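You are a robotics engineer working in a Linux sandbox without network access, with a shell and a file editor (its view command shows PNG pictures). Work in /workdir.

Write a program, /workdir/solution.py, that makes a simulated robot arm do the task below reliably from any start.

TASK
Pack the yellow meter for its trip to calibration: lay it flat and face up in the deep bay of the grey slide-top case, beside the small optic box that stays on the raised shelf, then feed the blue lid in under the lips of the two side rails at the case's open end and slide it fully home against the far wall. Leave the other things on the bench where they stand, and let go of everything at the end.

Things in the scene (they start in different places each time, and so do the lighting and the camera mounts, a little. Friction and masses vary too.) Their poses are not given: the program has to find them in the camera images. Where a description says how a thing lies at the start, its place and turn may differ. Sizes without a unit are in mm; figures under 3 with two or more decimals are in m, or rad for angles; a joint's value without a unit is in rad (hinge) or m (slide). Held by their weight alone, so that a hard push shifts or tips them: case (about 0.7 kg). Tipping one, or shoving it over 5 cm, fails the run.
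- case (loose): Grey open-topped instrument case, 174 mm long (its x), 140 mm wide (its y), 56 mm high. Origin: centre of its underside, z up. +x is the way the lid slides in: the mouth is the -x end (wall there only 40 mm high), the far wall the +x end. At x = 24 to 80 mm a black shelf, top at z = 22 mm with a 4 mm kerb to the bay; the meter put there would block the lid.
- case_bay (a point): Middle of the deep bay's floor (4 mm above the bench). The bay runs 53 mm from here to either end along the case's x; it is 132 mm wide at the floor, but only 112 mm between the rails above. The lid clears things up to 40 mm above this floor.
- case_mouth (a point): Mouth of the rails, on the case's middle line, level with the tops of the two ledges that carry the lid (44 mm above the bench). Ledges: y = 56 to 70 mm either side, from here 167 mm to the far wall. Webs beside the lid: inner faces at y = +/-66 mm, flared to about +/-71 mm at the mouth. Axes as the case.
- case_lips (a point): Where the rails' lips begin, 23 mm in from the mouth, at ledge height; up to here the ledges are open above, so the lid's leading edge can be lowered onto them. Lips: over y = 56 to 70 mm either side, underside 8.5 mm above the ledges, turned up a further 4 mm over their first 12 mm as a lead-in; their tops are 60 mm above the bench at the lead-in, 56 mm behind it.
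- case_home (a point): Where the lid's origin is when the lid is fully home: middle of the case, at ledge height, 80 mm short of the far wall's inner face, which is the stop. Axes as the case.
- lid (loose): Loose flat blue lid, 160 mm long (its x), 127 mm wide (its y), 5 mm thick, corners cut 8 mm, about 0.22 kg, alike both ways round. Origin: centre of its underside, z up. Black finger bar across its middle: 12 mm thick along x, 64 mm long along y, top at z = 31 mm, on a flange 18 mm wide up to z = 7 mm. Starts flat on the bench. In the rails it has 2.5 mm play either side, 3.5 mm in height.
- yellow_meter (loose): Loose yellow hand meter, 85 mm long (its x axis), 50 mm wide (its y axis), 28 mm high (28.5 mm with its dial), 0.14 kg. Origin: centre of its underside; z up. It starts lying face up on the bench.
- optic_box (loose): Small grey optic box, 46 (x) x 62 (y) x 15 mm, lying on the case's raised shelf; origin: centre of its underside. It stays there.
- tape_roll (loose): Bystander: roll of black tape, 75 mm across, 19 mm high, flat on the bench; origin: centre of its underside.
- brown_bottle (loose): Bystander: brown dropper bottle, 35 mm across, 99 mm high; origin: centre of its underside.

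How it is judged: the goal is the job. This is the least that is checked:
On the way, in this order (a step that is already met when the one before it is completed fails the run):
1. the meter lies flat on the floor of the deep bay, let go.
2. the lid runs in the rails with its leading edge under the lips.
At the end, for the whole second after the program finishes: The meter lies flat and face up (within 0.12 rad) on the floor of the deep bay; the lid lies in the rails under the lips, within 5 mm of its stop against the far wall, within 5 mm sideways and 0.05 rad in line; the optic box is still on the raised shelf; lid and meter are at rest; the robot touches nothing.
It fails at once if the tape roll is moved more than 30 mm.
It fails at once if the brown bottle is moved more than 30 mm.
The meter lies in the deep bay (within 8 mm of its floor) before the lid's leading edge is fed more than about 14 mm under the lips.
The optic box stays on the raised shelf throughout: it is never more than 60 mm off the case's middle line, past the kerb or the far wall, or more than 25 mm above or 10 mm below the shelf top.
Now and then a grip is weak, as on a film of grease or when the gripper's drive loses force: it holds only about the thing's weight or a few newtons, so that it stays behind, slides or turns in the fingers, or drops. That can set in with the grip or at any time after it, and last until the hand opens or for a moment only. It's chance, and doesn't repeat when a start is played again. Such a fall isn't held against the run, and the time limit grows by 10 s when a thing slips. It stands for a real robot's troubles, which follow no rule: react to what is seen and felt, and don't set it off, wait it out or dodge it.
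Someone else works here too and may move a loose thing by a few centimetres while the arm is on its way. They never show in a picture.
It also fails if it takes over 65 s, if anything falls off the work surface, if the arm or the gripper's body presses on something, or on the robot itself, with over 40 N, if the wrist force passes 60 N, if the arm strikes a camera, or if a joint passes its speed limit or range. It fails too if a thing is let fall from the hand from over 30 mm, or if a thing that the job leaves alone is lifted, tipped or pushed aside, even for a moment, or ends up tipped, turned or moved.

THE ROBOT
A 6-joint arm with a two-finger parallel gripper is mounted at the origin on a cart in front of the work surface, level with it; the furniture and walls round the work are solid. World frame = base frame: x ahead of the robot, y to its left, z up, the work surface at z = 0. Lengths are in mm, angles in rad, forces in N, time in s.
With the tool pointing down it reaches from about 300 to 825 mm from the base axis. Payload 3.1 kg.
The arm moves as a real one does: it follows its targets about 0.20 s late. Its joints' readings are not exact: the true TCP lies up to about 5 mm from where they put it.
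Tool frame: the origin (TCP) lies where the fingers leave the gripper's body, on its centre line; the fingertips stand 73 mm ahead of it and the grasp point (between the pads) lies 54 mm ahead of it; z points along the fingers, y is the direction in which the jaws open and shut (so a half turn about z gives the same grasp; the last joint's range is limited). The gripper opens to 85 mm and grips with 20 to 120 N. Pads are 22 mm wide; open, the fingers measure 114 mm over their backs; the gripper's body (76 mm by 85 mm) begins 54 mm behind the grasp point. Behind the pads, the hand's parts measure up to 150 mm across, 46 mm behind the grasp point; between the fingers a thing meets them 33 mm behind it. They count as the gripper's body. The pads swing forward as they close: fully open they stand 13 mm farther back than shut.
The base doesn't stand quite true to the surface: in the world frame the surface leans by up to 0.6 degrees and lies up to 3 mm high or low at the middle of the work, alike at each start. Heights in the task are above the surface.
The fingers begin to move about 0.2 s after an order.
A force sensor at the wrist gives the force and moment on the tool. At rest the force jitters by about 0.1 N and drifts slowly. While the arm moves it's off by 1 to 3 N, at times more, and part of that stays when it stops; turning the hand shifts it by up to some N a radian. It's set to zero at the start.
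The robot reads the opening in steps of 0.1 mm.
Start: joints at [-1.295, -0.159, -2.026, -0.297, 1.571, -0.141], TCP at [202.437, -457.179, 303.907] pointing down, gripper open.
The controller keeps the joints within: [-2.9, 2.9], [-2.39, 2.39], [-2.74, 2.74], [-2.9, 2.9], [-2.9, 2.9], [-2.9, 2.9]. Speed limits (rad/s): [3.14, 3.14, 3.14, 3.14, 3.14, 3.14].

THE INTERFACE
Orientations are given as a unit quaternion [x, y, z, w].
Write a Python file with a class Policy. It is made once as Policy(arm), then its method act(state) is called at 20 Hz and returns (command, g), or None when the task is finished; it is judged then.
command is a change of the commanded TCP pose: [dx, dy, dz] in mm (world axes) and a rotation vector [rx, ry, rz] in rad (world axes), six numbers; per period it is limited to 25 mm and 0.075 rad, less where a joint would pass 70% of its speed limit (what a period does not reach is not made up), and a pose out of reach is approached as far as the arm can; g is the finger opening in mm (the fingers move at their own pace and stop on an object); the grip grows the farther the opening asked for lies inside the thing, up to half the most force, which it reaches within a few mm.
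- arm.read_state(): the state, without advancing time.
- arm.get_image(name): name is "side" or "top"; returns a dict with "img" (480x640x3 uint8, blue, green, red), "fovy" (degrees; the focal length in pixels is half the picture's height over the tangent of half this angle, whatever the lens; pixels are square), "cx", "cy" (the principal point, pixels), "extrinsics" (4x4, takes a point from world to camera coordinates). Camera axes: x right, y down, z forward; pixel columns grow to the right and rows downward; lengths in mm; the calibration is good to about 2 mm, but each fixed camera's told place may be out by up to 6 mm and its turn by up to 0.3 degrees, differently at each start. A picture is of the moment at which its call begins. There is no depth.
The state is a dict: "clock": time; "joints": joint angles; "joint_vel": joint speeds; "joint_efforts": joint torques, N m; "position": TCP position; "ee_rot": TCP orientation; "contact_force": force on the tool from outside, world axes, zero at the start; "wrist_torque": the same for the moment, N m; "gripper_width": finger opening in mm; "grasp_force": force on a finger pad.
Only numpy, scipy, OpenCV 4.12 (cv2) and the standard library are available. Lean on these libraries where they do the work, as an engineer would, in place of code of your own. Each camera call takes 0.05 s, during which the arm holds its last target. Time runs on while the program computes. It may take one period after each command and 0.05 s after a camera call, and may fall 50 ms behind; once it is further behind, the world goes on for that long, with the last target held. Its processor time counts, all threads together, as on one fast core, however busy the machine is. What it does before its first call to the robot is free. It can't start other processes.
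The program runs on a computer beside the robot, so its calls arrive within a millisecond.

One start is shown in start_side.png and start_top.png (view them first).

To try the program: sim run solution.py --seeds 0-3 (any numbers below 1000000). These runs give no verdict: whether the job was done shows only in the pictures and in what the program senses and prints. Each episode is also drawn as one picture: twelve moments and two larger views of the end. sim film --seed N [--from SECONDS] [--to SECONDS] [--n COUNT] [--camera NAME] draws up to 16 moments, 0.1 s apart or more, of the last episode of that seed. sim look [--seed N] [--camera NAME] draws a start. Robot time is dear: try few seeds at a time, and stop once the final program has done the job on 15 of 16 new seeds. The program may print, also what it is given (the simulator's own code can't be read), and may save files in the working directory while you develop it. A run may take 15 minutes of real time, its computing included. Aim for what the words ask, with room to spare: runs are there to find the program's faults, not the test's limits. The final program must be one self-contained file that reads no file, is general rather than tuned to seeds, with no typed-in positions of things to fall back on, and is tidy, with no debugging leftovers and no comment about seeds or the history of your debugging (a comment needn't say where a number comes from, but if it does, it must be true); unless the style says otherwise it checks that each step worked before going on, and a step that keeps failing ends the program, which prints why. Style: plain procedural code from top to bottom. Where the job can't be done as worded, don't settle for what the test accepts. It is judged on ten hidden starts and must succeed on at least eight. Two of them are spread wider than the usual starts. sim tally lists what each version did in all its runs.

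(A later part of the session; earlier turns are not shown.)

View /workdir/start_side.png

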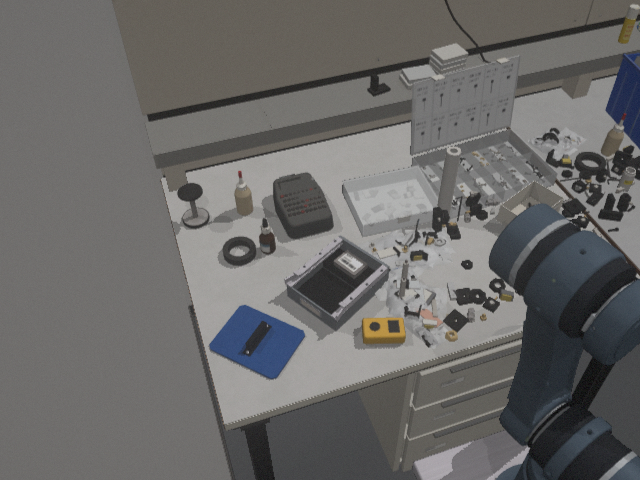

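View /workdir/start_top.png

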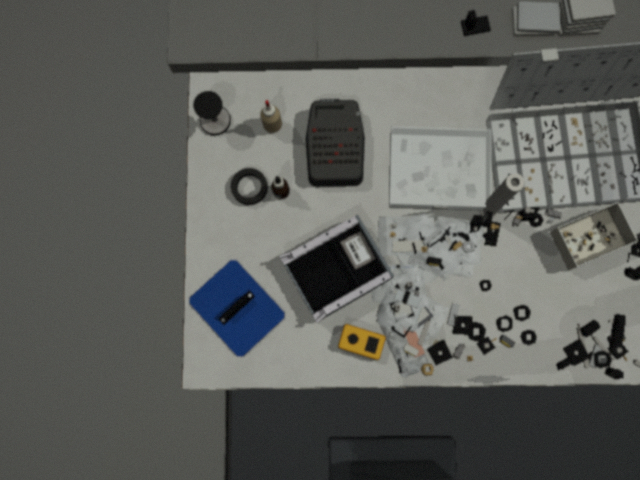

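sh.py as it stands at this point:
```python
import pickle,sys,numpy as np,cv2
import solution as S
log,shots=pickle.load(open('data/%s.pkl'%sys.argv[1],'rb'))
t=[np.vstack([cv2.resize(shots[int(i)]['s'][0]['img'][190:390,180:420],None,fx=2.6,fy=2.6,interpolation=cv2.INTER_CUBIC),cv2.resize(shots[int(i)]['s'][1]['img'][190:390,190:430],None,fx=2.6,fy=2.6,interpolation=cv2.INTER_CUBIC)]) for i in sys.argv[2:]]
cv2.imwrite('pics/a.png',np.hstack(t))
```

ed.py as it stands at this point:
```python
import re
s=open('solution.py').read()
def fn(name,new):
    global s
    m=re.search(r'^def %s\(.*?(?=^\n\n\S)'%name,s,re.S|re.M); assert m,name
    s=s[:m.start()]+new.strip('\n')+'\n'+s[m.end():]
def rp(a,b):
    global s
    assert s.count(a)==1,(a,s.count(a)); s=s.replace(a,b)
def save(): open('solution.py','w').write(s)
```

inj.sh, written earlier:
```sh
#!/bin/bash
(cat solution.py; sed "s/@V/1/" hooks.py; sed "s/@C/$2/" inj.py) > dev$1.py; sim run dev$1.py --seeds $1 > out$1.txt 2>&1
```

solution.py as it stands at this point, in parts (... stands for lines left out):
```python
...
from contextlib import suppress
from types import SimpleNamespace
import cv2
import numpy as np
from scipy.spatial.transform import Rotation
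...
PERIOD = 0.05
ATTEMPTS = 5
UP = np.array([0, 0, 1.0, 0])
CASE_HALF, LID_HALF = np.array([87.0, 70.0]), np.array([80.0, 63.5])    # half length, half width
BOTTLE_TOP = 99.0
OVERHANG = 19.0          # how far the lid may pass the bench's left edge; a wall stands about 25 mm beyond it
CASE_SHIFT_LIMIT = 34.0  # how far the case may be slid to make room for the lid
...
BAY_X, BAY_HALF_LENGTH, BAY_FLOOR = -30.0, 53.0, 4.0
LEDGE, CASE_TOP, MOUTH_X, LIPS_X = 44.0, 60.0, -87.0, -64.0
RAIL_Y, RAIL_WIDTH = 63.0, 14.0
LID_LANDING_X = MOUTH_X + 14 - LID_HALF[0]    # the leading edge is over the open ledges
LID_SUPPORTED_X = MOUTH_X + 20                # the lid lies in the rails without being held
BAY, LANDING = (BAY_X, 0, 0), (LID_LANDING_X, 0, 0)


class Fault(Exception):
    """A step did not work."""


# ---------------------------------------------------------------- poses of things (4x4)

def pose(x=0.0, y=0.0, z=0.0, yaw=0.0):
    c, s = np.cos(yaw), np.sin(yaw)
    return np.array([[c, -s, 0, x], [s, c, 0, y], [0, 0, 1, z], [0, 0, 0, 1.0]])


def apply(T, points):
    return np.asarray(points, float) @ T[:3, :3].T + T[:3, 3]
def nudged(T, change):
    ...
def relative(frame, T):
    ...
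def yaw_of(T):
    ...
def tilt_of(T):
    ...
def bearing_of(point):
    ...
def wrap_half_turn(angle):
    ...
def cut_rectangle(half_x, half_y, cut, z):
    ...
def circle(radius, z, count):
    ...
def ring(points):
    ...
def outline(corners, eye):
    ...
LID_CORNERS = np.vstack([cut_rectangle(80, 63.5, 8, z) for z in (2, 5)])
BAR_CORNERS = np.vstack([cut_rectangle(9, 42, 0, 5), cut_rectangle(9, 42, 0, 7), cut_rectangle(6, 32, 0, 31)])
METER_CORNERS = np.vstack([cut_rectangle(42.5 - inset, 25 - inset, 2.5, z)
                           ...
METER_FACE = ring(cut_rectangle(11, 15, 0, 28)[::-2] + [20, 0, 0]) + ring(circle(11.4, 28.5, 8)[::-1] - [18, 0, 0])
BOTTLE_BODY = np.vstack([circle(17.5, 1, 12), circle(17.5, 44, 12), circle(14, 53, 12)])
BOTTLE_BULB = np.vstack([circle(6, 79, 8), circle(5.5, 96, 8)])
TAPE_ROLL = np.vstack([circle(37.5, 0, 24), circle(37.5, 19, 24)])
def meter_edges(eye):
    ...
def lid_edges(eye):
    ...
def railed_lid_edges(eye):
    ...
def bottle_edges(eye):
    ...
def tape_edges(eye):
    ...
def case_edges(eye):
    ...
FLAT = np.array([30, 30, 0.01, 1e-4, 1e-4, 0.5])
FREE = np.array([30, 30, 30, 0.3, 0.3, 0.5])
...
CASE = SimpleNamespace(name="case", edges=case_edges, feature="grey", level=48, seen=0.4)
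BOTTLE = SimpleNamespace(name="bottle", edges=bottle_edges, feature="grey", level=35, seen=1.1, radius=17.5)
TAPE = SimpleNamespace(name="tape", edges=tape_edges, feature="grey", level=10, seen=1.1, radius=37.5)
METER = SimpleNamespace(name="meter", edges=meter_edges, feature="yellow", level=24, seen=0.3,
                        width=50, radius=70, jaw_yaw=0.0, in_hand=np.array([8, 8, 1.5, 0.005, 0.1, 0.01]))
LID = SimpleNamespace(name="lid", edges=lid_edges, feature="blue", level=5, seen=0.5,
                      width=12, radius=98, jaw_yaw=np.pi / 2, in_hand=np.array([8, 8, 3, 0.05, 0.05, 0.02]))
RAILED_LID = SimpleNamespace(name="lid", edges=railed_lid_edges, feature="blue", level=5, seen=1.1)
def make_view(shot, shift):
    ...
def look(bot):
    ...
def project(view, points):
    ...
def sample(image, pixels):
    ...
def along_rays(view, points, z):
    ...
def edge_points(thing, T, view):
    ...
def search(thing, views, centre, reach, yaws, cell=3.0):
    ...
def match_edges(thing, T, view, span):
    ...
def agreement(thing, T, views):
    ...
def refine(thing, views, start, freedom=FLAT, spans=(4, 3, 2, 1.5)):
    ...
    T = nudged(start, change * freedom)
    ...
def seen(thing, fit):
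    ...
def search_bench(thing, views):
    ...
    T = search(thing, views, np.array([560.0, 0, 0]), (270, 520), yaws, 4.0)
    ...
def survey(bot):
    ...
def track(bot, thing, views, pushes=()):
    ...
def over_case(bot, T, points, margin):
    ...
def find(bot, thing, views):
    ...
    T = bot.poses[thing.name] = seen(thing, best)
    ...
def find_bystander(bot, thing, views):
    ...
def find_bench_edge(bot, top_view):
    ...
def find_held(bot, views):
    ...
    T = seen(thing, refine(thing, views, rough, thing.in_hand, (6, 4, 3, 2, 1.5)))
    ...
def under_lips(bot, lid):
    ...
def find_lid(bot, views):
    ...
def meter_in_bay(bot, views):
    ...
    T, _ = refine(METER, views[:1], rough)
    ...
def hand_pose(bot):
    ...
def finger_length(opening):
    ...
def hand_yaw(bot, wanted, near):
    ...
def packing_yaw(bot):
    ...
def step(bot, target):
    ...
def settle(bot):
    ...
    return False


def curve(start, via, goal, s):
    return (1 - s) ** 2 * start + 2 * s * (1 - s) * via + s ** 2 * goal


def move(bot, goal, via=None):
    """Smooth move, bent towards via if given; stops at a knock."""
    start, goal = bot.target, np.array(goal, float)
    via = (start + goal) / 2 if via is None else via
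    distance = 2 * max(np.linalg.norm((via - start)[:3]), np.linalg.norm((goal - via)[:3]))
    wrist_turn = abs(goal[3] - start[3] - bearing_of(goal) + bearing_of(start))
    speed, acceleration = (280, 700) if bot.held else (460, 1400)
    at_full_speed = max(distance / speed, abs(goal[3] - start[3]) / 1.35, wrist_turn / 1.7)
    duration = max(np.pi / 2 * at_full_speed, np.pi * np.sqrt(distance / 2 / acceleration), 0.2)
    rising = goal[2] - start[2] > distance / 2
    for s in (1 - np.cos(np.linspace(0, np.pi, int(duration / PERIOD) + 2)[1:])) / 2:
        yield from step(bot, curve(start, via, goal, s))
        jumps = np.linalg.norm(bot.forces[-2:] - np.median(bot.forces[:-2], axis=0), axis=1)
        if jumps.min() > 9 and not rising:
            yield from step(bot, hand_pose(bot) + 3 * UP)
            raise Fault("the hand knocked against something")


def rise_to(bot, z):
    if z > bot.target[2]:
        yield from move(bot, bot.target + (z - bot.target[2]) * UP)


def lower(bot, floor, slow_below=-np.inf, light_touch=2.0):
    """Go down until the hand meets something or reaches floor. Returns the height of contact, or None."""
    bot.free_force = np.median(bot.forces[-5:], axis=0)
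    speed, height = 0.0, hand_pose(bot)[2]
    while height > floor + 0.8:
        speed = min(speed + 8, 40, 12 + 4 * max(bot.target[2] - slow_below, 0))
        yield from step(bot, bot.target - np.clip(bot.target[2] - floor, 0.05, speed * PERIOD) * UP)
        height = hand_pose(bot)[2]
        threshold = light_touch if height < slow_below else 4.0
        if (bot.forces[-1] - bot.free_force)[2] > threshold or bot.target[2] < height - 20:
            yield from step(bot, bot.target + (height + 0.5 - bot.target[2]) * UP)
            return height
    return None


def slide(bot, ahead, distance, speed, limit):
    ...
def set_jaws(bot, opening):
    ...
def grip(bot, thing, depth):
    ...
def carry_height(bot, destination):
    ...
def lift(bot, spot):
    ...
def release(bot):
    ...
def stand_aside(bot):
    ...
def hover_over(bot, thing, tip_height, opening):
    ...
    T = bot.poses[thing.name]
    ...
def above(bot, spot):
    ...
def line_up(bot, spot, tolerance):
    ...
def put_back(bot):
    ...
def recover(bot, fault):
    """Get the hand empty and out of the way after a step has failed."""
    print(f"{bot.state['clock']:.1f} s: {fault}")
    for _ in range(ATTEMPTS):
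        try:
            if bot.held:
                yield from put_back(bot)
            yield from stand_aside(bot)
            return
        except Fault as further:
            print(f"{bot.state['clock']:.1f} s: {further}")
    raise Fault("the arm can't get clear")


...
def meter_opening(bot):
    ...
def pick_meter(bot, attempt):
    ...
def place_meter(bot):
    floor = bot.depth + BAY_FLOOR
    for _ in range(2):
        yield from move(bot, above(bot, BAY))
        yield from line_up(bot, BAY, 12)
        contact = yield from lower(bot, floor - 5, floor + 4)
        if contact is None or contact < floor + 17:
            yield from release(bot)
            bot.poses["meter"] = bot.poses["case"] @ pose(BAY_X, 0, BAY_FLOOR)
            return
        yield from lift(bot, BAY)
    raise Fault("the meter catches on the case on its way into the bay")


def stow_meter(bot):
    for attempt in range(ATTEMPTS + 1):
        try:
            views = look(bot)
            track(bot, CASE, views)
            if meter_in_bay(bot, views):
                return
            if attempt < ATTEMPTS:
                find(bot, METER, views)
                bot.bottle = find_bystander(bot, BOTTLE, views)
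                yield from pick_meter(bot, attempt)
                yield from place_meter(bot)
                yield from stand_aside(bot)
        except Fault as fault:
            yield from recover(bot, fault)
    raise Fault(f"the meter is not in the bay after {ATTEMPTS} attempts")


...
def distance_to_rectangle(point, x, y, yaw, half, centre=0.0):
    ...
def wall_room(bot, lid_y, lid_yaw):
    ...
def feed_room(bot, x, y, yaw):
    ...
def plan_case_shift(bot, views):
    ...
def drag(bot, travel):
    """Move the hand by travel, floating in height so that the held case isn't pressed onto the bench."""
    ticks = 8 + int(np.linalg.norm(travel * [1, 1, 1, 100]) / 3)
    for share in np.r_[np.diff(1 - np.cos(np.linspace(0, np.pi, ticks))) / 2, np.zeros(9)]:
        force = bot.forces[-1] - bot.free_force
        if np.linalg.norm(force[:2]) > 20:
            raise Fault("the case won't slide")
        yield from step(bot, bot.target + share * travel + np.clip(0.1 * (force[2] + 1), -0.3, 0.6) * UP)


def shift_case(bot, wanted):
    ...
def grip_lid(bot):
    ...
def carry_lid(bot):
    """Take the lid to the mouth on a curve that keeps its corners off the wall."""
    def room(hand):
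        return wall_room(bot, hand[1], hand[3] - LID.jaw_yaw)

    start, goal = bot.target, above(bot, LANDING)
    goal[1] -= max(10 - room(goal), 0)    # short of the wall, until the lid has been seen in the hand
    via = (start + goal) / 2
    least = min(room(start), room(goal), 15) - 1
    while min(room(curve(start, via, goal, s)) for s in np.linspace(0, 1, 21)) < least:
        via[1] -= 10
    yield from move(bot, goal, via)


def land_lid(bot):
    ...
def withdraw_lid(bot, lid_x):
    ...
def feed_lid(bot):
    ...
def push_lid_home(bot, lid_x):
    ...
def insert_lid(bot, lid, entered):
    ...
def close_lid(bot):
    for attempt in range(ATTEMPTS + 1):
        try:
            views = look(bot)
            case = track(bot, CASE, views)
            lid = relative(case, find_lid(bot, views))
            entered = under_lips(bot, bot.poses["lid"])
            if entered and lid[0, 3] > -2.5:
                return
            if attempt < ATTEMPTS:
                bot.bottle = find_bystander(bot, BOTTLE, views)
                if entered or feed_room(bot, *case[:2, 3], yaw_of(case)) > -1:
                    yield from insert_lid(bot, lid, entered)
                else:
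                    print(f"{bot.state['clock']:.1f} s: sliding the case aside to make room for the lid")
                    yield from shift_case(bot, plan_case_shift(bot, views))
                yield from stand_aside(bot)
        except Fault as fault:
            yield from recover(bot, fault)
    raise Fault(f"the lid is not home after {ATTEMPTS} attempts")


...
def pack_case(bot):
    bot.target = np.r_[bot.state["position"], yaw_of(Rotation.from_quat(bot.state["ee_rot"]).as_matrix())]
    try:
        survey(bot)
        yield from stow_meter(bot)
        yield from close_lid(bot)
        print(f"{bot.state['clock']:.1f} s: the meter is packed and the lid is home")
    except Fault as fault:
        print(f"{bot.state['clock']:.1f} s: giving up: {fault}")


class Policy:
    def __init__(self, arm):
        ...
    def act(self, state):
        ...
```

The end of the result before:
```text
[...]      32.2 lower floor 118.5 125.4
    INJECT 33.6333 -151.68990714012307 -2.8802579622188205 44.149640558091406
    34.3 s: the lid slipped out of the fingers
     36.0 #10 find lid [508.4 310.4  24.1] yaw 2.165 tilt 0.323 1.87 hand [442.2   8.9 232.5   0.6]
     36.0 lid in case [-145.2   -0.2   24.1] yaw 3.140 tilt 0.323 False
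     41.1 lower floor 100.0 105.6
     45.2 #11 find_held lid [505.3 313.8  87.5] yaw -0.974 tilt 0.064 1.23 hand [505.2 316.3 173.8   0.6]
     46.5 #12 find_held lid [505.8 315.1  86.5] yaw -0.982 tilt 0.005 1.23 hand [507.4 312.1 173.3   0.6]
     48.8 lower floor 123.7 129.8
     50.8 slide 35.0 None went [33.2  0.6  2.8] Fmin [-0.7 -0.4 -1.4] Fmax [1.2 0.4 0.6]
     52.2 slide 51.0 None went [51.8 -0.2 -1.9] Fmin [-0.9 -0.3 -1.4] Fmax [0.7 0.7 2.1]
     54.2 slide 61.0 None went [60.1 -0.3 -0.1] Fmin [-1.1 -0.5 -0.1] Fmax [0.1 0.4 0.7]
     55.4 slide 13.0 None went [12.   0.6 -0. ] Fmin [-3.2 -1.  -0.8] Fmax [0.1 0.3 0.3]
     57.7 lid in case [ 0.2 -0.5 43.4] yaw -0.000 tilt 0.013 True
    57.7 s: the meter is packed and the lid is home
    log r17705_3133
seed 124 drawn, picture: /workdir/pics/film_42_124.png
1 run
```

```bash
cd /workdir; ./inj.sh 121 "h=='meter' and z>60 and y>-143" ; ./inj.sh 118 "h=='meter' and z>60 and y>-128"; cat out121.txt out118.txt | grep -v -e 'track case' -e bottle -e slide
```

```text
seed 121: ran (49.26 s, 3.66 s of it while the program computed)
  peaks (forces smoothed over 0.04 s; joint_speed as a share of its limit): {'wrist_N': 7.18, 'joint_speed': 0.38}; upsets: ['yellow_meter was moved 15 mm at 3.2 s']
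  printed:
      0.0 #1 find meter [437.9  32.9   0. ] yaw 3.063 tilt 0.000 1.21 hand [ 202.3 -456.2  299.4   -1.2]
      4.8 #2 track meter [448.2  42.1  -0. ] yaw 2.998 tilt 0.000 0.98 hand [438.1  31.9 135.5  -0.1]
      5.5 #3 track meter [447.9  41.5  -0. ] yaw 2.984 tilt 0.000 0.87 hand [447.3  42.  130.4  -0.1]
      7.6 lower floor 80.2 None
      9.5 #4 find_held meter [446.7  40.4  72.5] yaw 3.000 tilt 0.007 0.90 hand [447.6  42.1 152.9  -0.1]
    INJECT 10.3333 35.40757571344493 -136.16335965622005 74.4394183949315
    11.0 s: the meter slipped out of the fingers
     12.6 #5 find meter [546.9 165.8  56.6] yaw -2.630 tilt 0.050 1.86 hand [ 429.2 -103.2  231.1    0.5]
     17.2 lower floor 136.7 None
     18.5 #6 find_held meter [547.7 165.4  74.2] yaw -2.627 tilt 0.023 0.70 hand [546.2 166.2 154.9   0.5]
     20.3 #7 find_held meter [582.1 226.7  74.8] yaw -2.624 tilt 0.005 0.68 hand [581.3 227.5 155.7   0.5]
     23.2 lower floor 79.8 84.8
     25.6 meter in case [-29.7   0.8   4. ] yaw -1.575 tilt 0.000 1.83
     25.6 #9 find lid [438.  352.8  -0. ] yaw 0.478 tilt 0.000 1.95 hand [442.   -2.  231.8   0.5]
     25.6 lid in case [-211.1  -63.1   -0. ] yaw 1.536 tilt 0.000 False
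     28.6 #10 track lid [437.9 352.9  -0. ] yaw 0.479 tilt 0.000 1.31 hand [437.  353.3 139.5   2. ]
     31.4 lower floor 65.5 72.9
     36.0 #11 find_held lid [523.2 333.6  72.6] yaw -1.054 tilt 0.005 1.25 hand [521.3 333.4 155.6   0.5]
     38.7 lower floor 119.1 125.2
     47.8 lid in case [ 0.3 -0.9 43.4] yaw -0.005 tilt 0.011 True
    47.8 s: the meter is packed and the lid is home
    log r17801_3173
seed 121 drawn, picture: /workdir/pics/film_43_121.png
1 run
seed 118: ran (20.54 s, 4.24 s of it while the program computed)
  peaks (forces smoothed over 0.04 s; joint_speed as a share of its limit): {'wrist_N': 6.25, 'joint_speed': 0.26}; upsets: ['yellow_meter was moved 15 mm at 3.2 s']
  printed:
      0.0 #1 find meter [461.9  32.9  -0. ] yaw 2.924 tilt 0.000 1.02 hand [ 202.3 -456.2  299.4   -1.2]
      4.9 #2 track meter [447.9  38.6  -0. ] yaw 2.919 tilt 0.000 0.91 hand [462.1  31.8 135.5  -0.2]
      5.6 #3 track meter [447.6  38.5  -0. ] yaw 2.914 tilt 0.000 0.93 hand [448.2  38.5 130.6  -0.2]
      7.6 lower floor 80.2 None
      9.4 #4 find_held meter [447.   36.8  71.9] yaw 2.923 tilt 0.006 0.96 hand [447.3  38.8 152.8  -0.2]
    INJECT 10.1583 58.58424535040595 -123.0434581572253 74.46926373409757
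    10.8 s: the meter slipped out of the fingers
     12.4 #5 find meter [596.6 212.3  11.3] yaw 0.320 tilt 1.007 0.88 hand [ 428.5 -105.9  231.     0.3]
    12.4 s: the meter has fallen on its side
     14.3 #6 find meter [594.1 212.8  12.9] yaw 0.303 tilt 1.020 0.85 hand [439.9 -10.4 232.7   0.3]
    14.3 s: the meter has fallen on its side
     15.9 #7 find meter [594.8 213.8  12.7] yaw 0.264 tilt 1.020 0.72 hand [440.4 -10.9 233.2   0.3]
    15.9 s: the meter has fallen on its side
     17.4 #8 find meter [594.1 213.2  15.2] yaw 0.305 tilt 1.013 0.87 hand [440.4 -11.1 233.2   0.3]
    17.4 s: the meter has fallen on its side
    19.0 s: giving up: the meter is not in the bay after 5 attempts
    log r17856_3199
seed 118 drawn, picture: /workdir/pics/film_44_118.png
1 run
```

```bash
cd /workdir; python3 sh.py r17856_3199 5; sim film --seed 118 --from 10.3 --to 11.5 --n 8
```

View /workdir/pics/a.png

```text
picture: /workdir/pics/part_1_118.png
```

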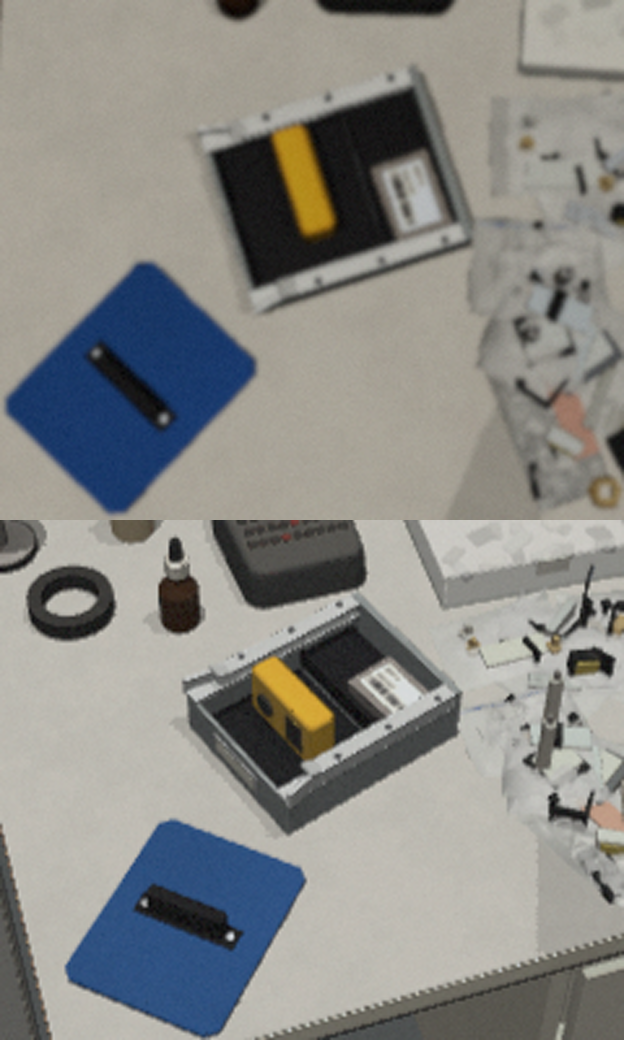

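```bash
cd /workdir; cat > e11.py <<'E'
from ed import *
import ed
fn('move','''
def move(bot, goal, via=None):
    """Smooth move, bent towards via if given; stops at a knock."""
    start, goal = bot.target, np.array(goal, float)
    via = (start + goal) / 2 if via is None else via
    path = curve(start, via, goal, eased(40))
    rates = np.diff(path, axis=0) * 40
    wrist_rates = rates[:, 3] - np.diff(bearing_of(path.T)) * 40
    fastest = np.linalg.norm(rates[:, :3], axis=1).max()
    speed, acceleration = (280, 700) if bot.held else (460, 1400)
    duration = max(fastest / speed, np.sqrt(np.pi * fastest / acceleration),
                   np.abs(rates[:, 3]).max() / 1.35, np.abs(wrist_rates).max() / 1.7, 0.2)
    rising = goal[2] - start[2] > np.linalg.norm((goal - start)[:2])
    for target in curve(start, via, goal, eased(int(duration / PERIOD) + 1))[1:]:
        yield from step(bot, target)
        jumps = np.linalg.norm(bot.forces[-2:] - np.median(bot.forces[:-2], axis=0), axis=1)
        if jumps.min() > 9 and not rising:
            yield from step(bot, hand_pose(bot) + 3 * UP)
            raise Fault("the hand knocked against something")
''')
fn('curve','''
def eased(count):
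    """From 0 to 1 in count steps, starting and ending gently."""
    return (1 - np.cos(np.linspace(0, np.pi, count + 1))) / 2


def curve(start, via, goal, shares):
    s = shares[:, None]
    return (1 - s) ** 2 * start + 2 * s * (1 - s) * via + s ** 2 * goal
''')
rp("np.diff(1 - np.cos(np.linspace(0, np.pi, ticks))) / 2","np.diff(eased(ticks))")
rp("min(room(curve(start, via, goal, s)) for s in np.linspace(0, 1, 21))","room(curve(start, via, goal, np.linspace(0, 1, 21)).T).min()")
rp('''        yield from move(bot, above(bot, BAY))
''','''        # Coming in square to the rail keeps it from passing over the shelf and the optic box.
        x, y, _ = apply(np.linalg.inv(bot.poses["case"]), bot.target[:3])
        yield from move(bot, above(bot, BAY), above(bot, (BAY_X, y, 0)) if x > BAY_X else None)
''')
rp("height - 20","height - 25")
rp('''    print(f"{bot.state['clock']:.1f} s: {fault}")
    for _''','''    report(bot, fault)
    for _''')
rp('''print(f"{bot.state['clock']:.1f} s: {further}")''','report(bot, further)')
rp('''print(f"{bot.state['clock']:.1f} s: sliding the case aside to make room for the lid")''','report(bot, "sliding the case aside to make room for the lid")')
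rp('''        print(f"{bot.state['clock']:.1f} s: the meter is packed and the lid is home")
''','')
rp('''print(f"{bot.state['clock']:.1f} s: giving up: {fault}")''','report(bot, f"giving up: {fault}")')
rp('''    """A step did not work."""
''','''    """A step did not work."""


def report(bot, message):
    print(f"{bot.state['clock']:.1f} s: {message}")
''')
rp('''            if meter_in_bay(bot, views):
''','''            if meter_in_bay(bot, views):
                report(bot, "the meter lies face up in the bay")
''')
rp('''lid[0, 3] > -2.5:
''','''lid[0, 3] > -2.5:
                report(bot, f"the lid is home (seen {lid[0, 3]:+.1f} mm from its stop, {wrap_half_turn(yaw_of(lid)):+.3f} rad off line)")
''')
save()
E
python3 e11.py; cat solution.py; awk 'length>125' solution.py | wc -l
```

```text
"""Pack the meter into the case's deep bay, then slide the lid home.

Things are found by fitting their edges in both cameras. A held thing is lined up with the case
in the same pictures, so that the errors of the cameras and the arm cancel; heights are settled
by touch. Units are mm, rad, N and s. The hand points down and its pose is (x, y, z, yaw); it
leans only to level a lid that sits crooked in the fingers.
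Functions that move the robot are generators that yield one command per period.
"""
from contextlib import suppress
from types import SimpleNamespace

import cv2
import numpy as np
from scipy.spatial.transform import Rotation

cv2.setNumThreads(1)

PERIOD = 0.05
ATTEMPTS = 5
UP = np.array([0, 0, 1.0, 0])

CASE_HALF, LID_HALF = np.array([87.0, 70.0]), np.array([80.0, 63.5])    # half length, half width
BOTTLE_TOP = 99.0
OVERHANG = 19.0          # how far the lid may pass the bench's left edge; a wall stands about 25 mm beyond it
CASE_SHIFT_LIMIT = 34.0  # how far the case may be slid to make room for the lid

# In the case's frame.
BAY_X, BAY_HALF_LENGTH, BAY_FLOOR = -30.0, 53.0, 4.0
LEDGE, CASE_TOP, MOUTH_X, LIPS_X = 44.0, 60.0, -87.0, -64.0
RAIL_Y, RAIL_WIDTH = 63.0, 14.0
LID_LANDING_X = MOUTH_X + 14 - LID_HALF[0]    # the leading edge is over the open ledges
LID_SUPPORTED_X = MOUTH_X + 20                # the lid lies in the rails without being held
BAY, LANDING = (BAY_X, 0, 0), (LID_LANDING_X, 0, 0)


class Fault(Exception):
    """A step did not work."""


def report(bot, message):
    print(f"{bot.state['clock']:.1f} s: {message}")


# ---------------------------------------------------------------- poses of things (4x4)

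def pose(x=0.0, y=0.0, z=0.0, yaw=0.0):
    c, s = np.cos(yaw), np.sin(yaw)
    return np.array([[c, -s, 0, x], [s, c, 0, y], [0, 0, 1, z], [0, 0, 0, 1.0]])


def apply(T, points):
    return np.asarray(points, float) @ T[:3, :3].T + T[:3, 3]


def nudged(T, change):
    """T after a shift and a rotation vector, both in its own frame."""
    local = pose(*change[:3])
    local[:3, :3] = Rotation.from_rotvec(change[3:]).as_matrix()
    return T @ local


def relative(frame, T):
    return np.linalg.inv(frame) @ T


def yaw_of(T):
    return np.arctan2(T[1, 0], T[0, 0])


def tilt_of(T):
    return np.arccos(np.clip(T[2, 2], -1, 1))


def bearing_of(point):
    return np.arctan2(point[1], point[0])


def wrap_half_turn(angle):
    return (angle + np.pi / 2) % np.pi - np.pi / 2


# ---------------------------------------------------------------- edge models
# Each model lists the edges that show from an eye point, all in the thing's own frame, as pairs
# of end points. Seen from the eye, the lighter or more coloured side is to the left of an edge.

def cut_rectangle(half_x, half_y, cut, z):
    corner = np.array([[half_x, half_y - cut], [half_x - cut, half_y]])
    xy = np.vstack([corner, corner[::-1] * [-1, 1], -corner, corner[::-1] * [1, -1]])
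    return np.c_[xy, np.full(8, z)]


def circle(radius, z, count):
    angles = 2 * np.pi * np.arange(count) / count
    return np.c_[radius * np.cos(angles), radius * np.sin(angles), np.full(count, z)]


def ring(points):
    return list(zip(points, np.roll(points, -1, axis=0)))


def outline(corners, eye):
    ahead = -eye / np.linalg.norm(eye)
    right = np.cross(ahead, [0.6, 0.8, 0.01])
    rays = corners - eye
    flat = np.c_[rays @ right, rays @ np.cross(right, ahead)] / (rays @ ahead)[:, None]
    return ring(corners[cv2.convexHull((1000 * flat).astype(np.float32), returnPoints=False).ravel()])


LID_CORNERS = np.vstack([cut_rectangle(80, 63.5, 8, z) for z in (2, 5)])
BAR_CORNERS = np.vstack([cut_rectangle(9, 42, 0, 5), cut_rectangle(9, 42, 0, 7), cut_rectangle(6, 32, 0, 31)])
METER_CORNERS = np.vstack([cut_rectangle(42.5 - inset, 25 - inset, 2.5, z)
                           for inset, z in ((1.5, 1), (0, 4), (0, 24), (2, 28))])
METER_FACE = ring(cut_rectangle(11, 15, 0, 28)[::-2] + [20, 0, 0]) + ring(circle(11.4, 28.5, 8)[::-1] - [18, 0, 0])
BOTTLE_BODY = np.vstack([circle(17.5, 1, 12), circle(17.5, 44, 12), circle(14, 53, 12)])
BOTTLE_BULB = np.vstack([circle(6, 79, 8), circle(5.5, 96, 8)])
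TAPE_ROLL = np.vstack([circle(37.5, 0, 24), circle(37.5, 19, 24)])


def meter_edges(eye):
    return outline(METER_CORNERS, eye) + (METER_FACE if eye[2] > 200 else [])


def lid_edges(eye):
    return outline(LID_CORNERS, eye) + [(b, a) for a, b in outline(BAR_CORNERS, eye)]


def railed_lid_edges(eye):
    """The lid without its long sides, which the lips hide."""
    return [(a, b) for a, b in lid_edges(eye) if abs(b[0] - a[0]) < 100]


def bottle_edges(eye):
    return [(b, a) for part in (BOTTLE_BODY, BOTTLE_BULB) for a, b in outline(part, eye)]


def tape_edges(eye):
    return [(b, a) for a, b in outline(TAPE_ROLL, eye)]


def case_edges(eye):
    edges = [((-83, -54, 40), (-83, 54, 40)), ((80, 54, 56), (80, -54, 56)), ((87, 54, 56), (87, -54, 56))]
    if eye[0] < -0.3 * eye[2]:
        edges.append(((-87, -70, 0), (-87, 70, 0)))
    for side in (1, -1):
        slope = side * eye[1] / eye[2]
        rail = [((-84, 56, 42), (80, 56, 42)) if -0.3 < slope < 0.04 else ((-50, 56, 56), (80, 56, 56))]
        if slope > 0.15:
            rail += [((80, 70, 56), (-50, 70, 56)), ((-87, 70, 0), (87, 70, 0))]
        for screw in (-35, 15, 65) * 2:    # counted twice: they alone fix the case lengthwise beyond doubt
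            rail += [((screw - 2.7, 63.4, 57), (screw - 2.7, 67.6, 57)), ((screw + 2.7, 67.6, 57), (screw + 2.7, 63.4, 57))]
        edges += [ends[::side] * [1, side, 1] for ends in np.array(rail)]
    return edges


# Freedom: how far a fit may readily stray from its start, along and about the thing's own axes.
FLAT = np.array([30, 30, 0.01, 1e-4, 1e-4, 0.5])
FREE = np.array([30, 30, 30, 0.3, 0.3, 0.5])

# level: height of most edges; seen: least edge agreement, summed over the cameras, that counts as
# seeing it; radius: the room it takes; jaw_yaw: the hand's yaw in the thing's frame;
# in_hand: its freedom between the pads.
CASE = SimpleNamespace(name="case", edges=case_edges, feature="grey", level=48, seen=0.4)
BOTTLE = SimpleNamespace(name="bottle", edges=bottle_edges, feature="grey", level=35, seen=1.1, radius=17.5)
TAPE = SimpleNamespace(name="tape", edges=tape_edges, feature="grey", level=10, seen=1.1, radius=37.5)
METER = SimpleNamespace(name="meter", edges=meter_edges, feature="yellow", level=24, seen=0.3,
                        width=50, radius=70, jaw_yaw=0.0, in_hand=np.array([8, 8, 1.5, 0.005, 0.1, 0.01]))
LID = SimpleNamespace(name="lid", edges=lid_edges, feature="blue", level=5, seen=0.5,
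                      width=12, radius=98, jaw_yaw=np.pi / 2, in_hand=np.array([8, 8, 3, 0.05, 0.05, 0.02]))
RAILED_LID = SimpleNamespace(name="lid", edges=railed_lid_edges, feature="blue", level=5, seen=1.1)


# ---------------------------------------------------------------- vision

def make_view(shot, shift):
    """A picture as white-balanced feature maps, with its camera moved by shift."""
    image = shot["img"].astype(np.float32)
    middle = image[120:400:4, 160:520:4].reshape(-1, 3)
    brightness = middle.sum(1)
    white = np.median(middle[brightness > np.percentile(brightness, 70)], axis=0)
    b, g, r = (channel / level for channel, level in zip(cv2.split(image), white))
    extrinsics = shot["extrinsics"] @ pose(*-shift)
    focal = image.shape[0] / 2 / np.tan(np.radians(shot["fovy"]) / 2)
    intrinsics = np.array([[focal, 0, shot["cx"]], [0, focal, shot["cy"]], [0, 0, 1]])
    return {"matrix": intrinsics @ extrinsics[:3], "eye": np.linalg.inv(extrinsics)[:3, 3],
            "grey": (b + g + r) / 3,
            "blue": 2.2 * np.maximum(b - np.maximum(r, g), 0),
            "yellow": 1.6 * np.maximum(np.minimum(r, g) - b, 0)}


def look(bot):
    """The top view and the side view."""
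    return [make_view(bot.arm.get_image(name), shift) for name, shift in zip(("top", "side"), bot.camera_shifts)]


def project(view, points):
    scaled = points @ view["matrix"][:, :3].T + view["matrix"][:, 3]
    return scaled[..., :2] / scaled[..., 2:]


def sample(image, pixels):
    u, v = (np.atleast_2d(pixels[..., k]).astype(np.float32) for k in (0, 1))
    return cv2.remap(image, u, v, cv2.INTER_LINEAR, borderMode=cv2.BORDER_REPLICATE)


def along_rays(view, points, z):
    """Where the camera's rays through the points reach height z."""
    rays = points - view["eye"]
    return view["eye"] + rays * (z - view["eye"][2]) / rays[..., 2:]


def edge_points(thing, T, view):
    """Points about 4 mm apart along the thing's edges, and the edges' directions, in its own frame."""
    points, directions = [], []
    for a, b in np.array(thing.edges(apply(np.linalg.inv(T), view["eye"])), float):
        length = np.linalg.norm(b - a)
        count = int(length / 4)
        if count:
            points.append(a + np.outer((np.arange(count) + 0.5) / count, b - a))
            directions.append(np.tile((b - a) / length, (count, 1)))
    return np.vstack(points), np.vstack(directions)


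def search(thing, views, centre, reach, yaws, cell=3.0):
    """Best level pose within reach (x, y) of centre, by correlating edge directions in rectified views."""
    pad = int(135 / cell)
    z = centre[2] + thing.level
    xs, ys = (centre[k] + cell * np.arange(-int(reach[k] / cell) - pad, int(reach[k] / cell) + pad + 1) for k in (0, 1))
    grid = np.dstack([*np.meshgrid(xs, ys), np.full((len(ys), len(xs)), z)])
    gradients = []
    for view in views:
        rectified = cv2.GaussianBlur(sample(view[thing.feature], project(view, grid)), (0, 0), 1.0)
        gradient = np.dstack(np.gradient(rectified)[::-1])
        gradients.append(gradient / np.hypot(np.linalg.norm(gradient, axis=2, keepdims=True), 0.08))
    best_score, best = -np.inf, None
    for yaw in yaws:
        T = pose(*centre, yaw)
        scores, count = 0, 0
        for view, gradient in zip(views, gradients):
            points, directions = edge_points(thing, T, view)
            a, b = along_rays(view, apply(T, [points, points + directions]), z)[..., :2]
            i, j = np.clip(np.rint((a - centre[:2]) / cell).astype(int) + pad, 0, 2 * pad).T
            kernel = np.zeros((2 * pad + 1, 2 * pad + 1, 2), np.float32)
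            np.add.at(kernel, (j, i), (b - a)[:, ::-1] * [-1, 1])
            scores = scores + cv2.matchTemplate(gradient, kernel, cv2.TM_CCORR)
            count += len(a)
        _, score, _, (i, j) = cv2.minMaxLoc(scores / count)
        if score > best_score:
            best_score, best = score, pose(xs[i + pad], ys[j + pad], centre[2], yaw)
    return best


def match_edges(thing, T, view, span):
    """Edge points, their normals in the picture, and the offset of the strongest edge within span pixels."""
    points, directions = edge_points(thing, T, view)
    pixels = project(view, apply(T, points))
    along = project(view, apply(T, points + directions)) - pixels
    along /= np.linalg.norm(along, axis=1, keepdims=True)
    normals = along[:, ::-1] * [1, -1]
    steps = np.arange(-span - 1.5, span + 1.6, 0.5)
    lines = pixels[:, None] + steps[:, None] * normals[:, None]
    profile = sum(sample(view[thing.feature], lines + k * along[:, None]) for k in (-0.7, 0, 0.7)) / 3
    rise = profile[:, 4:] - profile[:, :-4]
    best = 1 + np.argmax(rise[:, 1:-1], axis=1)
    before, peak, after = (rise[np.arange(len(best)), best + k] for k in (-1, 0, 1))
    offsets = steps[best + 2] + 0.25 * (before - after) / np.minimum(before - 2 * peak + after, -1e-6)
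    found = (peak > 0.15) & (peak >= before) & (peak >= after)
    return points, normals, offsets, found


def agreement(thing, T, views):
    """Share of the edge points that lie on an edge of the picture, summed over the views."""
    matches = [match_edges(thing, T, view, 2) for view in views]
    return sum(np.mean(found & (np.abs(offsets) < 1)) for _, _, offsets, found in matches)


def refine(thing, views, start, freedom=FLAT, spans=(4, 3, 2, 1.5)):
    """Pose fitted to the nearby edges by reweighted least squares, and its agreement."""
    change = np.zeros(6)
    for span in spans:
        T = nudged(start, change * freedom)
        rows, gaps = [], []
        for view in views:
            points, normals, offsets, found = match_edges(thing, T, view, span)
            pixels = project(view, apply(T, points))
            pull = np.stack([((project(view, apply(T, points + axis)) - pixels) * normals).sum(1) for axis in np.eye(3)], 1)
            rows.append(np.c_[pull, np.cross(points, pull)][found] * freedom)
            gaps.append(offsets[found])
        jacobian = np.vstack(rows)
        wanted = np.concatenate(gaps) + jacobian @ change
        for _ in range(5):
            weighted = jacobian.T / (1 + ((wanted - jacobian @ change) / (span / 3)) ** 2)
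            change = np.linalg.solve(weighted @ jacobian + np.eye(6), weighted @ wanted)
    T = nudged(start, change * freedom)
    return T, agreement(thing, T, views)


def seen(thing, fit):
    T, score = fit
    if score < thing.seen:
        raise Fault(f"the {thing.name} can't be made out (edge agreement {score:.2f})")
    return T


def search_bench(thing, views):
    """Rough pose anywhere in front of the robot within its reach."""
    yaws = np.arange(0, np.pi if thing is LID else 2 * np.pi, 0.1)
    T = search(thing, views, np.array([560.0, 0, 0]), (270, 520), yaws, 4.0)
    if thing is CASE:
        # Its edges are much alike either way round, but the optic box shows light at the far end.
        shelf = np.dstack([*np.meshgrid(np.arange(32, 74, 4), np.arange(-48, 49, 4)), np.full((25, 11), 37)])
        T = max((T, T @ pose(yaw=np.pi)), key=lambda way: sample(views[0]["grey"], project(views[0], apply(way, shelf))).mean())
    return T


def survey(bot):
    """Find the case and the bench's edge, and shift both cameras so that they agree on where things lie."""
    top, side = look(bot)
    gaps = []
    for thing in (CASE, LID):
        from_top, _ = refine(thing, [top], search_bench(thing, [top]))
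        from_side, _ = refine(thing, [side], search(thing, [side], from_top[:3, 3], (30, 30), [yaw_of(from_top)]))
        gaps.append(from_side[:3, 3] - from_top[:3, 3])
        bot.poses[thing.name] = from_top
    gap = np.mean(gaps, axis=0) * [1, 1, 0]
    bot.camera_shifts = [0.4 * gap, -0.6 * gap]
    bot.case_start = (bot.poses["case"][:3, 3] + 0.4 * gap)[:2]
    bot.bench_edge = find_bench_edge(bot, top) + 0.4 * gap[1]


def track(bot, thing, views, pushes=()):
    """Pose of a level thing: where it was last seen, moved some centimetres, or pushed along its x by one of pushes."""
    last = bot.poses[thing.name]
    same, *others = (refine(thing, views, last @ pose(push), FLAT * [0.1, 0.1, 1, 1, 1, 0.05], (2, 2, 1.5))
                     for push in (0, *pushes))
    if not pushes:
        yaws = yaw_of(last) + np.arange(-0.56, 0.57, 0.08)
        others = [refine(thing, views, search(thing, views, last[:3, 3], (70, 70), yaws))]
    moved = max(others, key=lambda fit: fit[1])
< truncated lines 339-642 >
...and[3] + turn])
        if np.linalg.norm(shift) < tolerance and abs(turn) < tolerance / 100 and not crooked:
            yield from settle(bot)
            return T
    raise Fault(f"the {bot.held.name} does not come into line with the case")


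def put_back(bot):
    """Set the held thing down on the bench where it was picked up."""
    x, y, _, yaw = bot.bench_spots[bot.held.name]
    yield from rise_to(bot, carry_height(bot, [x, y]) + 10)
    yield from move(bot, [x, y, bot.target[2], yaw])
    yield from settle(bot)
    yield from lower(bot, bot.depth - 4, bot.depth + 6)
    yield from release(bot)


def recover(bot, fault):
    """Get the hand empty and out of the way after a step has failed."""
    report(bot, fault)
    for _ in range(ATTEMPTS):
        try:
            if bot.held:
                yield from put_back(bot)
            yield from stand_aside(bot)
            return
        except Fault as further:
            report(bot, further)
    raise Fault("the arm can't get clear")


# ---------------------------------------------------------------- the meter

def meter_opening(bot):
    """As wide an opening as leaves a finger equally clear of the meter and of the case beside it."""
    lanes = np.array([[x, side * y, 0] for y in range(26, 76) for side in (1, -1) for x in (-18, 0, 18)])
    room = np.abs(lanes[over_case(bot, bot.poses["meter"], lanes, 2), 1]).min(initial=100)
    return np.clip(room + 8, 64, 82)


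def pick_meter(bot, attempt):
    meter = yield from hover_over(bot, METER, 60, 82)
    depth = finger_length(METER.width) + 11
    # Later attempts aim a little to either side, in case the cameras and the arm disagree.
    aim = apply(meter, [0, (0, 0, 5, -5, 0)[attempt], 14])
    bot.opening = meter_opening(bot)
    yield from move(bot, np.r_[aim[:2], bot.target[2:]])
    floor = aim[2] - 14 + depth
    contact = yield from lower(bot, floor)
    if contact is not None and contact > floor + 7:
        raise Fault("a finger landed on something on the way down to the meter")
    yield from grip(bot, METER, depth + hand_pose(bot)[2] - floor)
    yield from lift(bot, BAY)
    views = look(bot)
    find_held(bot, views)
    track(bot, CASE, views)


def place_meter(bot):
    floor = bot.depth + BAY_FLOOR
    for _ in range(2):
        # Coming in square to the rail keeps it from passing over the shelf and the optic box.
        x, y, _ = apply(np.linalg.inv(bot.poses["case"]), bot.target[:3])
        yield from move(bot, above(bot, BAY), above(bot, (BAY_X, y, 0)) if x > BAY_X else None)
        yield from line_up(bot, BAY, 12)
        contact = yield from lower(bot, floor - 5, floor + 4)
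        if contact is None or contact < floor + 17:
            yield from release(bot)
            bot.poses["meter"] = bot.poses["case"] @ pose(BAY_X, 0, BAY_FLOOR)
            return
        yield from lift(bot, BAY)
    raise Fault("the meter catches on the case on its way into the bay")


def stow_meter(bot):
    for attempt in range(ATTEMPTS + 1):
        try:
            views = look(bot)
            track(bot, CASE, views)
            if meter_in_bay(bot, views):
                report(bot, "the meter lies face up in the bay")
                return
            if attempt < ATTEMPTS:
                find(bot, METER, views)
                bot.bottle = find_bystander(bot, BOTTLE, views)
                yield from pick_meter(bot, attempt)
                yield from place_meter(bot)
                yield from stand_aside(bot)
        except Fault as fault:
            yield from recover(bot, fault)
    raise Fault(f"the meter is not in the bay after {ATTEMPTS} attempts")


# ---------------------------------------------------------------- room to feed the lid
# Here x, y and yaw may be arrays of candidate poses.

def distance_to_rectangle(point, x, y, yaw, half, centre=0.0):
    """From point to a rectangle centred at centre on the x axis of the pose; negative inside it."""
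    dx, dy = point[0] - x, point[1] - y
    along = np.abs(dx * np.cos(yaw) + dy * np.sin(yaw) - centre) - half[0]
    across = np.abs(dy * np.cos(yaw) - dx * np.sin(yaw)) - half[1]
    return np.hypot(np.maximum(along, 0), np.maximum(across, 0)) + np.minimum(np.maximum(along, across), 0)


def wall_room(bot, lid_y, lid_yaw):
    """How much farther to the left a lid so placed may go."""
    reach = np.max([x * np.sin(lid_yaw) + y * np.cos(lid_yaw) for x, y, _ in LID_CORNERS[:8]], axis=0)
    return bot.bench_edge + OVERHANG - lid_y - reach


def feed_room(bot, x, y, yaw):
    """Room to spare, from the wall and the bottle, round a lid at the mouth of a case so placed."""
    room = wall_room(bot, y + LID_LANDING_X * np.sin(yaw), yaw)
    if bot.bottle is None:
        return room
    return np.minimum(room, distance_to_rectangle(bot.bottle, x, y, yaw, LID_HALF, LID_LANDING_X) - BOTTLE.radius - 4)


def plan_case_shift(bot, views):
    """The least change of the case's pose that leaves room for the lid and disturbs no bystander."""
    case = bot.poses["case"]
    now = np.array([*case[:2, 3], yaw_of(case)])[:, None]
    changes = np.reshape(np.meshgrid(np.arange(-36, 37, 3), np.arange(-36, 37, 3), np.arange(-0.6, 0.61, 0.03)), (3, -1))
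    places = now + changes
    allowed = np.hypot(*(places[:2] - bot.case_start[:, None])) < CASE_SHIFT_LIMIT
    for thing, point in ((BOTTLE, bot.bottle), (TAPE, find_bystander(bot, TAPE, views))):
        if point is not None:
            least = min(distance_to_rectangle(point, *now, CASE_HALF)[0] - 0.5, thing.radius + 18)
            for share in (0.33, 0.67, 1):
                allowed &= distance_to_rectangle(point, *(now + share * changes), CASE_HALF) > least
    lid_rim = apply(bot.poses["lid"], edge_points(LID, bot.poses["lid"], views[0])[0][::4])
    lid_gap = np.min([distance_to_rectangle(point, *places, CASE_HALF) for point in lid_rim], axis=0)
    room = feed_room(bot, *places)
    corners = cut_rectangle(*CASE_HALF, 0, 0) @ case[:2, :3].T
    travel = np.max([np.hypot(changes[0] - changes[2] * y, changes[1] + changes[2] * x) for x, y in corners], axis=0)
    cost = travel + 1.5 * np.maximum(12 - lid_gap, 0) + 20 * np.maximum(7 - room, 0)
    allowed &= room > 0
    if not allowed.any():
        raise Fault("there is no room to feed the lid, even with the case shifted")
    x, y, yaw = places[:, np.argmin(np.where(allowed, cost, np.inf))]
    return pose(x, y, 0, yaw)


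def drag(bot, travel):
    """Move the hand by travel, floating in height so that the held case isn't pressed onto the bench."""
    ticks = 8 + int(np.linalg.norm(travel * [1, 1, 1, 100]) / 3)
    for share in np.r_[np.diff(eased(ticks)), np.zeros(9)]:
        force = bot.forces[-1] - bot.free_force
        if np.linalg.norm(force[:2]) > 20:
            raise Fault("the case won't slide")
        yield from step(bot, bot.target + share * travel + np.clip(0.1 * (force[2] + 1), -0.3, 0.6) * UP)


def shift_case(bot, wanted):
    """Slide the case over the bench to the wanted pose by the rail that is farther from the bottle."""
    case = bot.poses["case"]
    side = -1 if bot.bottle is None else -np.sign((bot.bottle - case[:2, 3]) @ case[:2, 1])
    rail, bot.opening = [-5, side * RAIL_Y, 0], 46
    tips = finger_length(bot.opening)
    goal = np.r_[apply(case, rail)[:2], CASE_TOP + 8 + tips, hand_yaw(bot, yaw_of(case), bot.target[3])]
    yield from move(bot, goal, np.r_[goal[:2], bot.target[2], (goal[3] + bot.target[3]) / 2])
    yield from settle(bot)
    if (yield from lower(bot, LEDGE + tips)) is not None:
        raise Fault("a finger landed on the case's rail")
    yield from set_jaws(bot, RAIL_WIDTH - 12)
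    try:
        if abs(bot.state["gripper_width"] - RAIL_WIDTH) > 6:
            raise Fault("the fingers missed the case's rail")
        for _ in range(3):
            hand, change = hand_pose(bot), wanted @ np.linalg.inv(track(bot, CASE, look(bot)))
            travel = np.r_[(apply(change, hand[:3]) - hand[:3])[:2], 0, yaw_of(change)]
            if np.linalg.norm(travel * [1, 1, 1, 100]) < 4:
                break
            yield from drag(bot, travel)
            bot.poses["case"] = wanted
    except Fault:
        yield from set_jaws(bot, RAIL_WIDTH + 12)
        raise
    yield from set_jaws(bot, RAIL_WIDTH + 12)


# ---------------------------------------------------------------- the lid

def grip_lid(bot):
    """Feel for the lid's plate on either side of the bar, back off above the flange, and grip."""
    opening = 48
    lid = yield from hover_over(bot, LID, 52, opening)
    tips = finger_length(opening)
    yield from move(bot, np.r_[apply(lid, [0, 0, 18])[:2], lid[2, 3] + tips + 46, bot.target[3]])
    yield from settle(bot)
    # On a leaning lid, the uphill finger touches first.
    plate = 5 + abs(lid[2, 0]) * (opening / 2 + 8) + abs(lid[2, 1]) * 11
    expected = lid[2, 3] + plate + tips
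    contact = yield from lower(bot, expected - 9, expected + 5)
    if contact is None or contact > expected + 13:
        raise Fault("the fingers did not come down on either side of the lid's bar")
    yield from rise_to(bot, contact + finger_length(LID.width) - tips + max(10 - plate, 0))
    yield from settle(bot)
    yield from grip(bot, LID, tips + plate + hand_pose(bot)[2] - contact)


def carry_lid(bot):
    """Take the lid to the mouth on a curve that keeps its corners off the wall."""
    def room(hand):
        return wall_room(bot, hand[1], hand[3] - LID.jaw_yaw)

    start, goal = bot.target, above(bot, LANDING)
    goal[1] -= max(10 - room(goal), 0)    # short of the wall, until the lid has been seen in the hand
    via = (start + goal) / 2
    least = min(room(start), room(goal), 15) - 1
    while room(curve(start, via, goal, np.linspace(0, 1, 21)).T).min() < least:
        via[1] -= 10
    yield from move(bot, goal, via)


def land_lid(bot):
    """Lower the leading edge onto the open ledges, then float it just above them."""
    for _ in range(2):
        yield from carry_lid(bot)
        held = yield from line_up(bot, LANDING, 2.5)
        ledge = bot.target[2] - held[2, 3] + LEDGE
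        contact = yield from lower(bot, ledge - 7, ledge + 5, light_touch=1.2)
        if contact is not None and contact < ledge + 6:
            yield from rise_to(bot, contact + 1.7)
            yield from settle(bot)
            return
        yield from lift(bot, LANDING)
    raise Fault("the lid does not come down on the ledges")


def withdraw_lid(bot, lid_x):
    """Draw the held lid back from lid_x until its leading edge is clear of the lips."""
    yield from move(bot, bot.target + np.r_[(LID_LANDING_X - 2 - lid_x) * bot.poses["case"][:3, 0], 0])
    yield from settle(bot)


def feed_lid(bot):
    """Feed the landed lid in, in stages, watching that it doesn't shove the case. Returns its x in the case."""
    lid_x = LID_LANDING_X
    for _ in range(6):
        if lid_x > LID_SUPPORTED_X - 5:
            return lid_x
        case, start = bot.poses["case"], bot.target
        yield from slide(bot, case[:3, 0], min(35 if lid_x < -140 else 55, LID_SUPPORTED_X - lid_x), 50, 1.9)
        shoved = relative(case, track(bot, CASE, look(bot), range(6, 55, 6)))[0, 3]
        lid_x += (bot.target - start)[:3] @ case[:3, 0] - shoved
        if shoved > 7:
            break
    yield from withdraw_lid(bot, lid_x)
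    raise Fault("the lid jams in the rails")


def push_lid_home(bot, lid_x):
    """With the bar loose between the fingers, so that the rails alone guide the lid, push it to the stop."""
    slack = 3
    bot.held = None
    yield from set_jaws(bot, LID.width + 2 * slack)
    ahead = bot.poses["case"][:3, 0]
    home = bot.target[:3] @ ahead + slack - lid_x
    # The case slides at under 3 N, so the stop shows only as a small rise over the lid's own friction.
    for beyond, speed, limit in ((-9, 55, 2.0), (4, 14, 1.2)):
        bot.free_force = np.mean(bot.forces[-2:], axis=0)
        yield from slide(bot, ahead, np.clip(home + beyond - bot.target[:3] @ ahead, 0, speed * 1.5), speed, limit)
    yield from move(bot, bot.target - np.r_[2 * ahead, 0])
    yield from set_jaws(bot, 36)


def insert_lid(bot, lid, entered):
    """Take the lid from where it is (lid: its pose in the case's frame) to the stop."""
    lid_x = lid[0, 3]
    yield from grip_lid(bot)
    if not entered or lid_x < MOUTH_X:
        if entered:
            yield from rise_to(bot, bot.target[2] + LEDGE - lid[2, 3])
            yield from withdraw_lid(bot, lid_x)
        yield from lift(bot, LANDING)
        yield from land_lid(bot)
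        lid_x = yield from feed_lid(bot)
    yield from push_lid_home(bot, lid_x)


def close_lid(bot):
    for attempt in range(ATTEMPTS + 1):
        try:
            views = look(bot)
            case = track(bot, CASE, views)
            lid = relative(case, find_lid(bot, views))
            entered = under_lips(bot, bot.poses["lid"])
            if entered and lid[0, 3] > -2.5:
                report(bot, f"the lid is home (seen {lid[0, 3]:+.1f} mm from its stop, {wrap_half_turn(yaw_of(lid)):+.3f} rad off line)")
                return
            if attempt < ATTEMPTS:
                bot.bottle = find_bystander(bot, BOTTLE, views)
                if entered or feed_room(bot, *case[:2, 3], yaw_of(case)) > -1:
                    yield from insert_lid(bot, lid, entered)
                else:
                    report(bot, "sliding the case aside to make room for the lid")
                    yield from shift_case(bot, plan_case_shift(bot, views))
                yield from stand_aside(bot)
        except Fault as fault:
            yield from recover(bot, fault)
    raise Fault(f"the lid is not home after {ATTEMPTS} attempts")


# ---------------------------------------------------------------- the job

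def pack_case(bot):
    bot.target = np.r_[bot.state["position"], yaw_of(Rotation.from_quat(bot.state["ee_rot"]).as_matrix())]
    try:
        survey(bot)
        yield from stow_meter(bot)
        yield from close_lid(bot)
    except Fault as fault:
        report(bot, f"giving up: {fault}")


class Policy:
    def __init__(self, arm):
        self.bot = SimpleNamespace(
            arm=arm, state=None,
            target=None, opening=82.0,                        # commanded hand pose and finger opening
            lean=np.zeros(3), wanted_lean=np.zeros(3),        # the hand's lean, as a rotation vector
            forces=np.zeros((7, 3)), free_force=np.zeros(3),  # the latest readings, and the one before contact
            held=None, depth=0.0,                             # what is held, and its underside's depth below the TCP
            poses={}, bench_spots={},                         # things as last seen; hand poses to put them back at
            bottle=None, case_start=None, bench_edge=None, camera_shifts=np.zeros((2, 3)))
        self.commands = pack_case(self.bot)

    def act(self, state):
        self.bot.state = state
        return next(self.commands, None)
3
```

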